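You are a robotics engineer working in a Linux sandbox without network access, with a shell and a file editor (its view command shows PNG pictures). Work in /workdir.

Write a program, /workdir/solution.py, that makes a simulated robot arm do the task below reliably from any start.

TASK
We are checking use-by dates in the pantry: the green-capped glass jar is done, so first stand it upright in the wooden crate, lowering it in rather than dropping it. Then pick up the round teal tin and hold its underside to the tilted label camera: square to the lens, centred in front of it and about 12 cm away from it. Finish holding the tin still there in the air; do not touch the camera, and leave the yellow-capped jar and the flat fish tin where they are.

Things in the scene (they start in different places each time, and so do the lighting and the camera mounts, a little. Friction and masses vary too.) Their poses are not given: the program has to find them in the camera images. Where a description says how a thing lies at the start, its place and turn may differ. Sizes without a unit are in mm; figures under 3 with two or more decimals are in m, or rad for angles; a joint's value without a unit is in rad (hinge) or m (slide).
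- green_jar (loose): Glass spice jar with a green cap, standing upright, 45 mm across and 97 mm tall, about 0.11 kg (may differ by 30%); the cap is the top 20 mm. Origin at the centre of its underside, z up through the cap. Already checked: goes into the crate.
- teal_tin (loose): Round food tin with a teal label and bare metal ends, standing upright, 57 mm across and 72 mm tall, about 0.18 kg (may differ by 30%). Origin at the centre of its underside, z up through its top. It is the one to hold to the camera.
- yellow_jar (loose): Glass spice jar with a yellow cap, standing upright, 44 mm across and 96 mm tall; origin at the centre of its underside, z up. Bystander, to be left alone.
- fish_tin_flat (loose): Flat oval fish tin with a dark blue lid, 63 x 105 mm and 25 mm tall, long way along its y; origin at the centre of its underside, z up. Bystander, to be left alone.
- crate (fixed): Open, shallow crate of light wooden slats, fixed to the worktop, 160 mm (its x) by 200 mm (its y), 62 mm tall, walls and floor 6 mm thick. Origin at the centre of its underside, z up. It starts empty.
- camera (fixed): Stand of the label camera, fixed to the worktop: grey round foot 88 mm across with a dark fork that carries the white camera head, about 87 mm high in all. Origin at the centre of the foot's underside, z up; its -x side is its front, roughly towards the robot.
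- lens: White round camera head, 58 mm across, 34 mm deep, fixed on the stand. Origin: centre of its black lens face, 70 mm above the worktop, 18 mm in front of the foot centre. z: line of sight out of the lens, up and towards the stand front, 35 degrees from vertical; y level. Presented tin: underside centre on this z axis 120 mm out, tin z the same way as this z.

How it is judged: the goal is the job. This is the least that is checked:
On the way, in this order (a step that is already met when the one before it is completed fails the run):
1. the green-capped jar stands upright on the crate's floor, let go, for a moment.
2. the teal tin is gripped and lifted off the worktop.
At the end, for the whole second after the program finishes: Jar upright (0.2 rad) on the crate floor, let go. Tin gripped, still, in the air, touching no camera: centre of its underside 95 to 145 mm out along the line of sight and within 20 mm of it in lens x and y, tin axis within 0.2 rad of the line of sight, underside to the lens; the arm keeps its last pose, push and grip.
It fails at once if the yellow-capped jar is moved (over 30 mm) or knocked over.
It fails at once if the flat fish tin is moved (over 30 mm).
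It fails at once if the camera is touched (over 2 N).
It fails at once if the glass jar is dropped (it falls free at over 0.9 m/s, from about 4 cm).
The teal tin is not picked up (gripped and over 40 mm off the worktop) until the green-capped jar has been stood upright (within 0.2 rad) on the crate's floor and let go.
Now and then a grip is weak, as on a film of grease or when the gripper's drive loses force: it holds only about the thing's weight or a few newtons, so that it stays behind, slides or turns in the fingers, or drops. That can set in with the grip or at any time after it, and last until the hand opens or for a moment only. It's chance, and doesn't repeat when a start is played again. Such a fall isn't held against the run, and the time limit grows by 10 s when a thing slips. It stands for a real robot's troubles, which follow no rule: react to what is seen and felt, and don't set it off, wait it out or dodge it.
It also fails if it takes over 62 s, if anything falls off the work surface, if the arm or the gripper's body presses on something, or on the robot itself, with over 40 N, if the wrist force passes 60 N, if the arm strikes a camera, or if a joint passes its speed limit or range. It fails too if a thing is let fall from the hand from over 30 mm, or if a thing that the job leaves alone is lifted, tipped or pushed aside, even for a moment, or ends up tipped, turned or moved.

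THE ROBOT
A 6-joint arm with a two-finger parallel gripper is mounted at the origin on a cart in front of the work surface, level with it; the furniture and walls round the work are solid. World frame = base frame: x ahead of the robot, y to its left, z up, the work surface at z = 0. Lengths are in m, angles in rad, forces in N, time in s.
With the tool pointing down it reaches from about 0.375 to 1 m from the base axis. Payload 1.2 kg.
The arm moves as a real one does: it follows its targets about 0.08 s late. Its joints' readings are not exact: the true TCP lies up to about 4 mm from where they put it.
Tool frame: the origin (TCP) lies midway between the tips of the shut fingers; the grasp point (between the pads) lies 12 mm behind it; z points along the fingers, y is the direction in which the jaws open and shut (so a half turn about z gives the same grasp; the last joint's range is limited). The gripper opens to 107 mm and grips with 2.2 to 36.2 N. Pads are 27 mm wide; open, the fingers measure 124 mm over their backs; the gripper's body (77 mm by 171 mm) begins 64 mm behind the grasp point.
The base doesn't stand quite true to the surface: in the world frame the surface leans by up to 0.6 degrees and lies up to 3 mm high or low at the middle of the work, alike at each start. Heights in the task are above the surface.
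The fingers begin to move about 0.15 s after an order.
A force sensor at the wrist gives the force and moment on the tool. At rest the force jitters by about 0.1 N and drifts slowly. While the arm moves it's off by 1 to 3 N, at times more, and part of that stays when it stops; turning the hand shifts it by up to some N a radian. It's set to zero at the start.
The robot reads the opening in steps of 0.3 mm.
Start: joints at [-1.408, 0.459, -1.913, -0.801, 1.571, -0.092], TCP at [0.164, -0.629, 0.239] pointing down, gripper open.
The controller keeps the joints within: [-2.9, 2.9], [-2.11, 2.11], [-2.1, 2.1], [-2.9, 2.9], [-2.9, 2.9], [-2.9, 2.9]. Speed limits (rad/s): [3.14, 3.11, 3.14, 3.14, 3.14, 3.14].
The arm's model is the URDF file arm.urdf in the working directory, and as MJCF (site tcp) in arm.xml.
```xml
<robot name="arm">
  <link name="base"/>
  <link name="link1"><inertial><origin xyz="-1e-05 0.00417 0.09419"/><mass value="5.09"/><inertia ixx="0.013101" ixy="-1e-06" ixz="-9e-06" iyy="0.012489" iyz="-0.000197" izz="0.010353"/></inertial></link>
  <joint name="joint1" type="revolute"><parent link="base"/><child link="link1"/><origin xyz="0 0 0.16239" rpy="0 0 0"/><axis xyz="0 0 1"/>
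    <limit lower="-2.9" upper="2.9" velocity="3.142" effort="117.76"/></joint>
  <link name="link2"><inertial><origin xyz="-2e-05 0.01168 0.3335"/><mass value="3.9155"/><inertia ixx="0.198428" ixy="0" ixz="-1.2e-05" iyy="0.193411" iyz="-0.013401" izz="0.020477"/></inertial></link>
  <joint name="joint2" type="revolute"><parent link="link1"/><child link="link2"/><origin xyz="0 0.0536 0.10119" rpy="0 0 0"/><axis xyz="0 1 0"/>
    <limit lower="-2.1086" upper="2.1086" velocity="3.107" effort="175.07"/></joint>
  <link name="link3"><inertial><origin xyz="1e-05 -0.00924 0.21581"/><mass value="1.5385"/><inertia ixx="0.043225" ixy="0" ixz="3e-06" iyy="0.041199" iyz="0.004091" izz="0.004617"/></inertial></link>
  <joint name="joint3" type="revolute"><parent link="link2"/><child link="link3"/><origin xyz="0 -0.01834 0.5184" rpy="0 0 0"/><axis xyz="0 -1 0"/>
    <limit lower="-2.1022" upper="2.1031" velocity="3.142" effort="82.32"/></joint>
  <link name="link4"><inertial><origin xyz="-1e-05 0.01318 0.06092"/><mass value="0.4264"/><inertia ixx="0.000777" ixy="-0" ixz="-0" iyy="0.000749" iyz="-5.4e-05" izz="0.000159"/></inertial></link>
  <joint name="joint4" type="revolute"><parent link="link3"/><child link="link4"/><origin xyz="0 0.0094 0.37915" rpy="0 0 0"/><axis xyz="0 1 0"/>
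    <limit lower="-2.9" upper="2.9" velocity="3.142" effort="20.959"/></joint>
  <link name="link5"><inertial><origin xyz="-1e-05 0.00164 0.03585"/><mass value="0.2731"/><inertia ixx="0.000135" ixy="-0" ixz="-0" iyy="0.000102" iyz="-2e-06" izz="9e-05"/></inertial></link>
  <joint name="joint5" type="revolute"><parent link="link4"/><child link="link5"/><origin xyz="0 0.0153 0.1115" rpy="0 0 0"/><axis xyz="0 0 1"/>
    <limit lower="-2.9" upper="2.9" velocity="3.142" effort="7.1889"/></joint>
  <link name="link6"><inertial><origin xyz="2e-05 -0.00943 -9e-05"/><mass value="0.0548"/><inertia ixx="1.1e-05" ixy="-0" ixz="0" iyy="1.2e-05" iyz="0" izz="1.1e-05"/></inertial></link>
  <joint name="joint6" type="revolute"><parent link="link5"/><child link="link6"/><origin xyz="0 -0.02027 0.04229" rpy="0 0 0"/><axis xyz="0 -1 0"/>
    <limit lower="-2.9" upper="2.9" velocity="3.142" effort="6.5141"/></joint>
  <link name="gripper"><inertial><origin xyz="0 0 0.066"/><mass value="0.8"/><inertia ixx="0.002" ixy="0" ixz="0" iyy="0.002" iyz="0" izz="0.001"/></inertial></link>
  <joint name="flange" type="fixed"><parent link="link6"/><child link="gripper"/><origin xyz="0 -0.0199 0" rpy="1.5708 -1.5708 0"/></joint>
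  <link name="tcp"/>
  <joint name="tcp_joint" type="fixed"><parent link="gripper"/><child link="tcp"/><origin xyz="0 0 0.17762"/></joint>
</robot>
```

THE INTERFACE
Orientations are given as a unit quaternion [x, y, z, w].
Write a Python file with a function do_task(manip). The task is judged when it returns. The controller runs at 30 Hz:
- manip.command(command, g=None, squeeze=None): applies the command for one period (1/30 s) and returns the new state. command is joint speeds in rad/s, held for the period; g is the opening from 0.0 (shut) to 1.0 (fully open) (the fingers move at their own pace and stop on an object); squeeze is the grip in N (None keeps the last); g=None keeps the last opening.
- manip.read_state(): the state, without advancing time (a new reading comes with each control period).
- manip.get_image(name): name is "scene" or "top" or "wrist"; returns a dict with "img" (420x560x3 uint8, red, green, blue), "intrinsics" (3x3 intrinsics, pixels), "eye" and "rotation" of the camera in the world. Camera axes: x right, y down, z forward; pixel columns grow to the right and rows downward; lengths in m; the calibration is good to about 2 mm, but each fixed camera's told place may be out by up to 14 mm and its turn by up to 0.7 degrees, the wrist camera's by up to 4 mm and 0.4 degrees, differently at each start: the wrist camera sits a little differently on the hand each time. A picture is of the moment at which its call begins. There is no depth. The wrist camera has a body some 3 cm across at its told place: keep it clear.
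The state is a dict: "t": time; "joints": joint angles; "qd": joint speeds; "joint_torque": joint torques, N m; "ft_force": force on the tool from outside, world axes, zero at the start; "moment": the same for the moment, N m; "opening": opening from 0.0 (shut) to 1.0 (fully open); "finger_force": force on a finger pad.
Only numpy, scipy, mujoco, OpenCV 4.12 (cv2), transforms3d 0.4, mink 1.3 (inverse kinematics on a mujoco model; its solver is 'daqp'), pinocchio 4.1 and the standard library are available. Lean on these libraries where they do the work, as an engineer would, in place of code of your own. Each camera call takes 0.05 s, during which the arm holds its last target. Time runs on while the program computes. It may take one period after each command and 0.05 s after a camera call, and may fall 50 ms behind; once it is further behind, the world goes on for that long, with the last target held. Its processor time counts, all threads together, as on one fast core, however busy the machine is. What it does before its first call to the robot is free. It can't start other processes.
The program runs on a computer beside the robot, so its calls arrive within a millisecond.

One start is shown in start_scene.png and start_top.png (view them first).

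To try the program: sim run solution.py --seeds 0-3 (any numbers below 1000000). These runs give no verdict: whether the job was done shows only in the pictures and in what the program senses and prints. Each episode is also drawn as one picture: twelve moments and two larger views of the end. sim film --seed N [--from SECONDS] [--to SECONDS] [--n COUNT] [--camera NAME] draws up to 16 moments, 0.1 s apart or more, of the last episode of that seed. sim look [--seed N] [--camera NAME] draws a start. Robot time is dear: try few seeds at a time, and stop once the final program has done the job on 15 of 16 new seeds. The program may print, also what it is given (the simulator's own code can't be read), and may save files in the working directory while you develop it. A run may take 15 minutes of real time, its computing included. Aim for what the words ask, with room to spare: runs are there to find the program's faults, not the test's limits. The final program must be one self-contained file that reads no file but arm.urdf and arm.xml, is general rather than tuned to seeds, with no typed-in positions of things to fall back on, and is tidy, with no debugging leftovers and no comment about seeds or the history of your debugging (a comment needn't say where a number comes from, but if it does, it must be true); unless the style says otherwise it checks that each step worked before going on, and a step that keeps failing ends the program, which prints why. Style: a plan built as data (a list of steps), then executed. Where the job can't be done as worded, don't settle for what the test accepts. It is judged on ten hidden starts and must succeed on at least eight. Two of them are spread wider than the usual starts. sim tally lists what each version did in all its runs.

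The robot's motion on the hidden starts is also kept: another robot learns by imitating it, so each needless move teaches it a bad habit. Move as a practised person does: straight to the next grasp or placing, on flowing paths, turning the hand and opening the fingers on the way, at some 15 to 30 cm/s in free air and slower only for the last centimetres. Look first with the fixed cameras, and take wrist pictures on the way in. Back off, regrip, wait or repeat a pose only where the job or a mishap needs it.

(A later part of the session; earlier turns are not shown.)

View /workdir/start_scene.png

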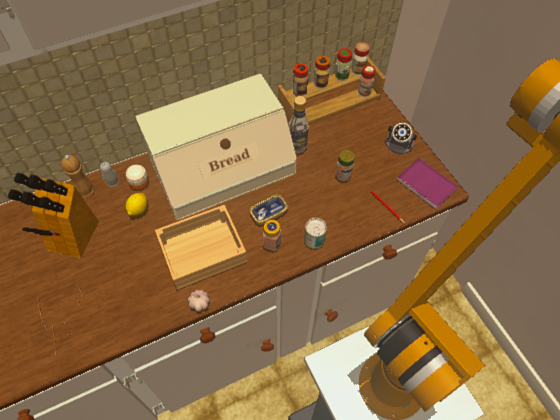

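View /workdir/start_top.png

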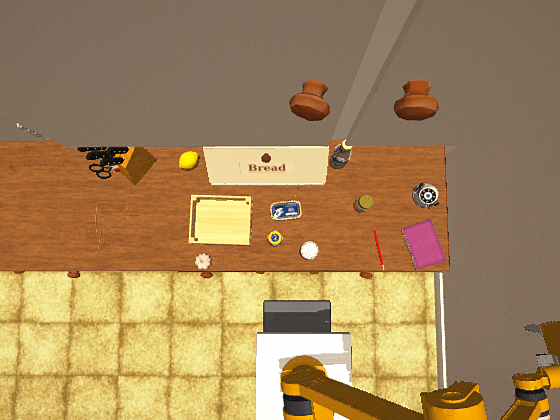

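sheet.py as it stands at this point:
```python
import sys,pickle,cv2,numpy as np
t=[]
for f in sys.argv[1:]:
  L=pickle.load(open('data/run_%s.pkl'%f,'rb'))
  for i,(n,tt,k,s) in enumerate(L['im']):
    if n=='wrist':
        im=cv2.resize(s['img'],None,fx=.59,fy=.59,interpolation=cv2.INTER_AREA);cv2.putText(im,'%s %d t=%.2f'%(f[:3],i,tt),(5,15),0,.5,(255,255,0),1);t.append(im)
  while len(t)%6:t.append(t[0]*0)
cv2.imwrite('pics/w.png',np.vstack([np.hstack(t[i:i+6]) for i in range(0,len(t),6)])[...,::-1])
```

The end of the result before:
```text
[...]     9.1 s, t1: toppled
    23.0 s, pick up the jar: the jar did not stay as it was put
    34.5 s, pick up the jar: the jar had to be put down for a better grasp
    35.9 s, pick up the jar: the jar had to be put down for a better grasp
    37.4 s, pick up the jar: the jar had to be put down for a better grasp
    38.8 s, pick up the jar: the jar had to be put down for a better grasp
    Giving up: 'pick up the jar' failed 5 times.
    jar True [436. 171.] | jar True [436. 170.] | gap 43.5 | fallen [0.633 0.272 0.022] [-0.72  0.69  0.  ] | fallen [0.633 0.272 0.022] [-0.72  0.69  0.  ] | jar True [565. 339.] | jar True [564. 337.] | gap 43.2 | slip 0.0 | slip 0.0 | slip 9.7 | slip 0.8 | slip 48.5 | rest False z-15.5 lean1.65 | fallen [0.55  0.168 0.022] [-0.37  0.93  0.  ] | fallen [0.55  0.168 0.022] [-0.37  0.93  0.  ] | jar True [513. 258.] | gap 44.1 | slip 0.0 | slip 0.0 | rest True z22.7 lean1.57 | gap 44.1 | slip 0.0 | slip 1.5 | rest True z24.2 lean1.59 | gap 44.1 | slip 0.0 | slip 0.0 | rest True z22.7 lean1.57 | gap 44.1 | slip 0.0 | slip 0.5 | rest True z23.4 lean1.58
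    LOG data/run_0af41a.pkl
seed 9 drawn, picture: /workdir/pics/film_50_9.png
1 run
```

```bash
cd /workdir; python3 sheet.py 3991f2 0af41a
```

View /workdir/pics/w.png

View /workdir/pics/film_50_9.png

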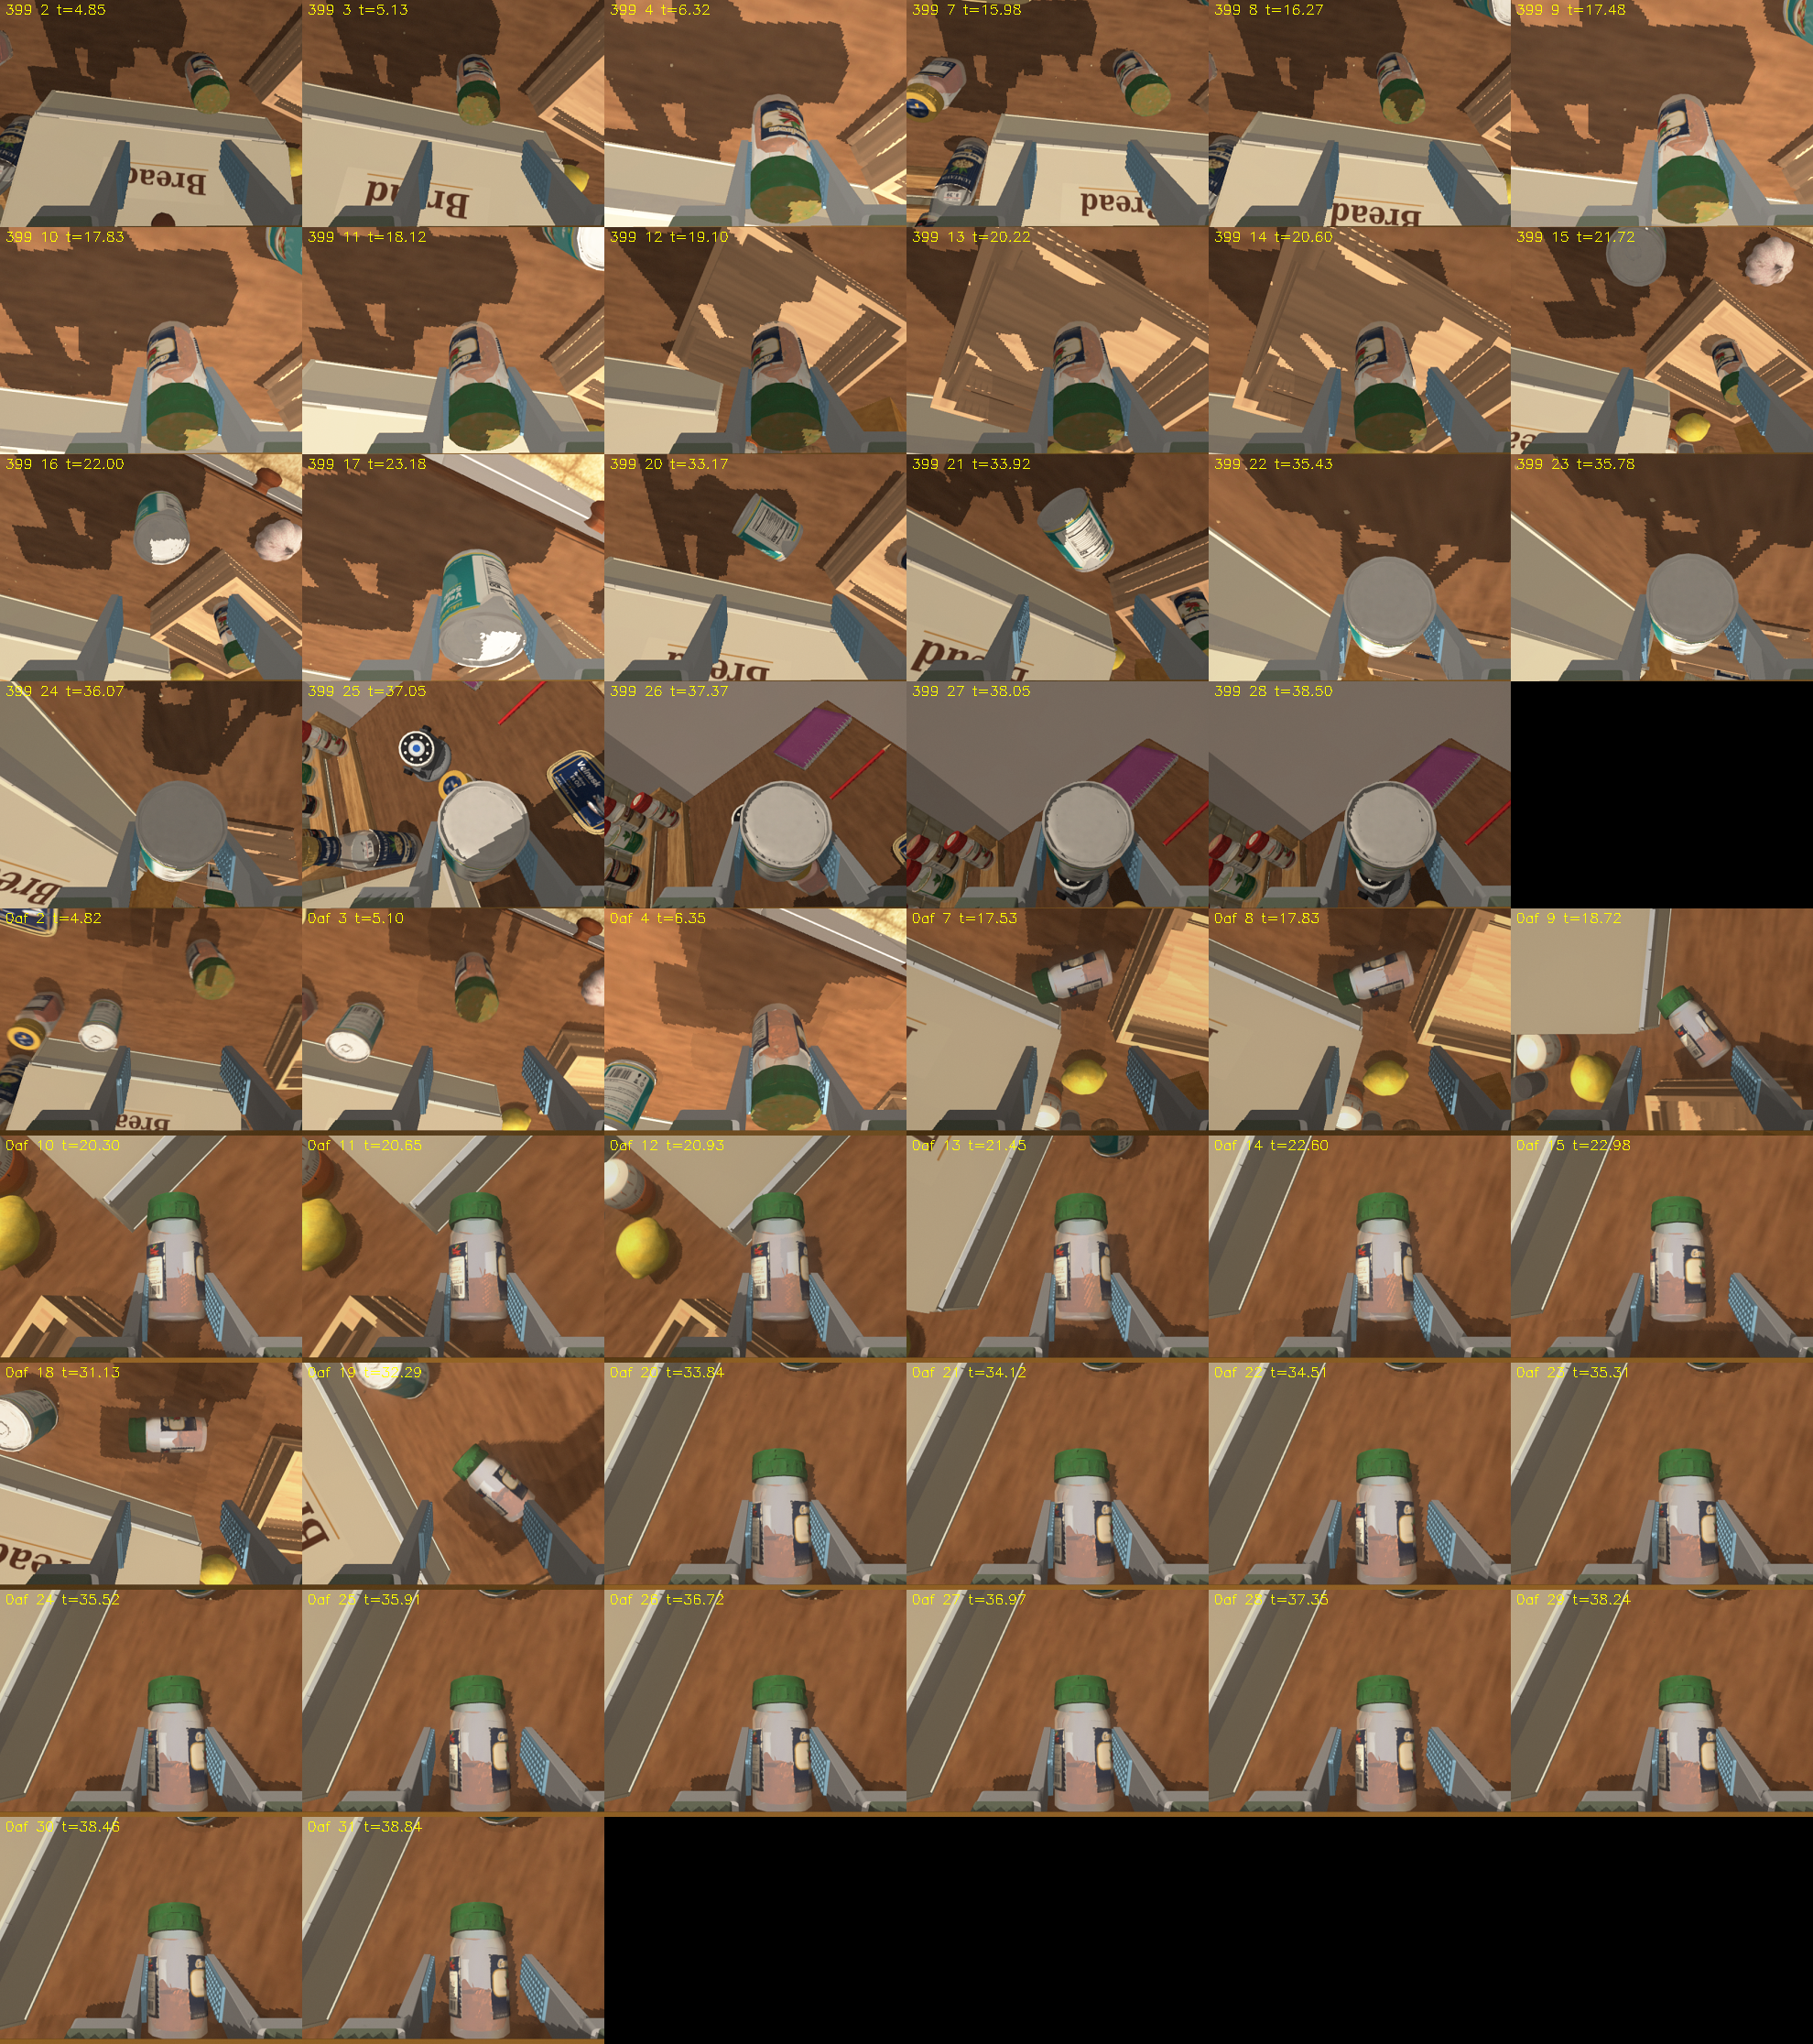

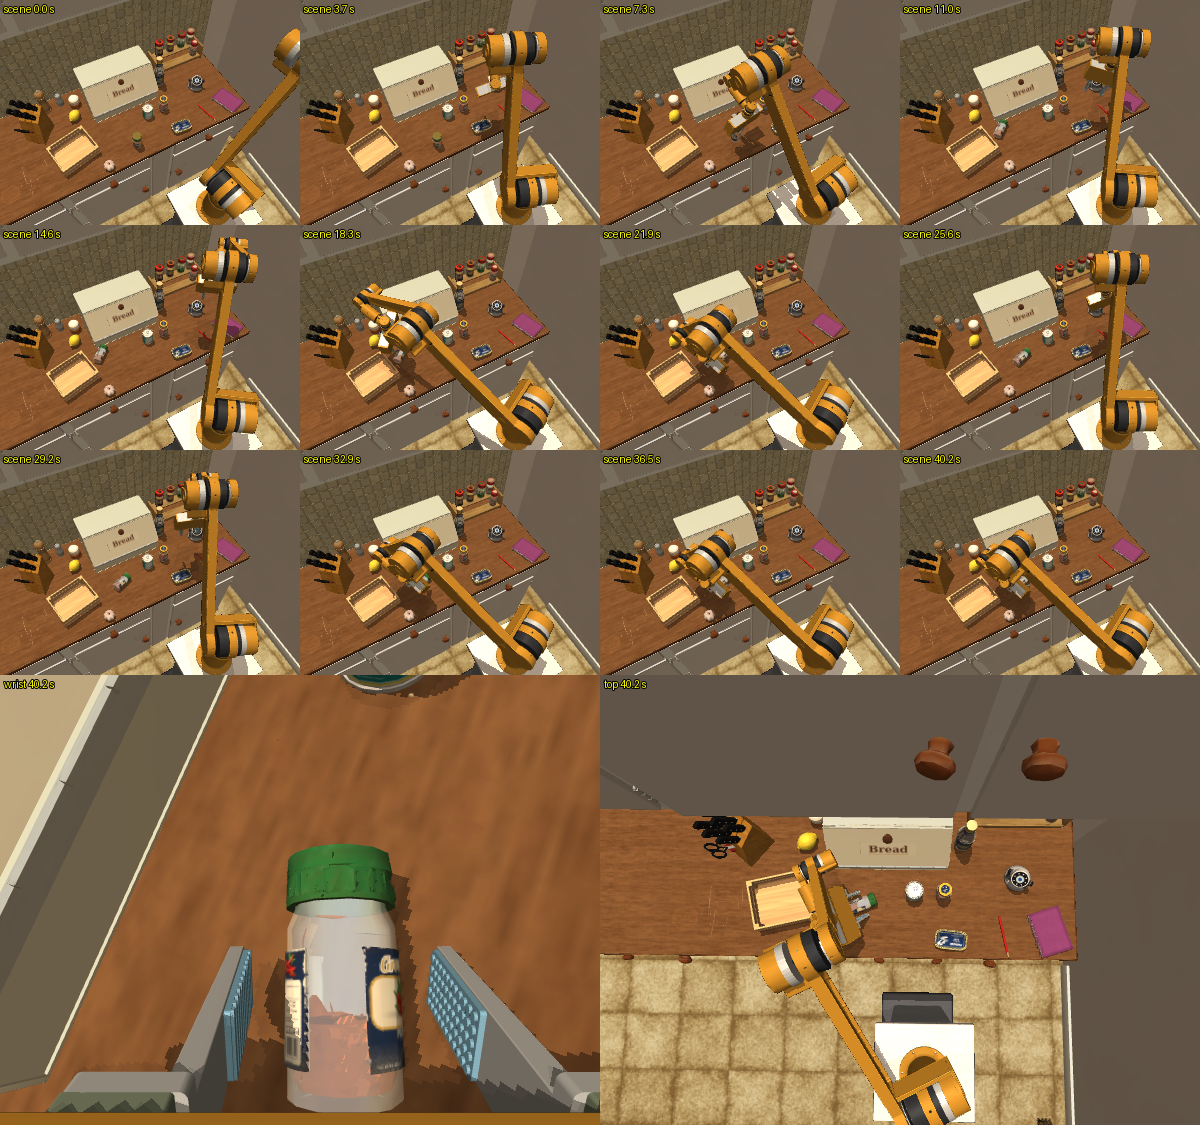

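```bash
cd /workdir; cat > unw.py <<'E'
import pickle,cv2,glob,numpy as np,solution as S
K=S.Kinematics()
def unwrap(v,pose):
    facing=S.bearing(pose.inverse().apply(v.eye))
    ang,z=np.meshgrid(facing+S.degrees(-65,65,1),np.linspace(.072,0,145))
    P=pose.apply(np.dstack([.0285*np.cos(ang),.0285*np.sin(ang),z]))
    return cv2.remap(v.image,v.project(P).astype('f4'),None,cv2.INTER_LINEAR)
V=[]
for f in sorted(glob.glob('data/run_*.pkl')):
    L=pickle.load(open(f,'rb'));ti=[i for i,s in enumerate(L['st']) if s['finger_force']>25]
    if not ti or f[9:15] in('908342','6a7cb3'):continue
    ti=ti[0];t=K.tool(L['st'][ti]['joints']);p=t.p-.012*t.R[:,2];pose=S.Pose(np.r_[p[:2],0]);best=None
    for n,tt,k,s in L['im']:
        if n=='wrist' and k<=ti+6:
            v=S.View(s);uv=v.project(pose.p+[0,0,.04]);d=v.eye-pose.p-[0,0,.036];q=(np.linalg.norm(d[:2])-.0285)/np.linalg.norm(d)**2
            if not(50<uv[0]<510 and 50<uv[1]<350):continue
            sc,pp=S.find_outline(v,S.TIN,pose,.008)
            if sc>.5 and q>1.2 and(best is None or q>best[0]):best=(q,s,pp)
    if best:V.append(best[1:])
L=pickle.load(open('data/run_3e6b16.pkl','rb'));L2=pickle.load(open('data/run_3991f2.pkl','rb'));L3=pickle.load(open('data/run_aae1dc.pkl','rb'));k=[i for i,x in enumerate(L3['im']) if x[0]=='top'][2]
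for s,c,h in [(L['im'][i][3],(.53,.147),.63) for i in(9,10,11,12)]+[(L2['im'][i][3],(.56,.183),1.22+np.pi) for i in(20,21)]+[(L3['im'][k+i][3],(.62,-.02),np.pi) for i in(1,2)]:
    v=S.View(s);sc,pp=max((S.find_outline(v,S.TIN,S.TIN.lying(c,0,y),.04) for y in h+S.degrees(-15,15,3)),key=lambda a:a[0]);V.append((s,pp))
pickle.dump([(s,p.p,p.R) for s,p in V],open('data/labels.pkl','wb'))
o=[unwrap(S.View(s),p) for s,p in V]
while len(o)%8:o.append(o[0]*0)
cv2.imwrite('pics/r.png',cv2.resize(np.vstack([np.hstack(o[i:i+8]) for i in range(0,len(o),8)]),None,fx=1.9,fy=1.9)[...,::-1])
E
python3 unw.py
```

View /workdir/pics/r.png

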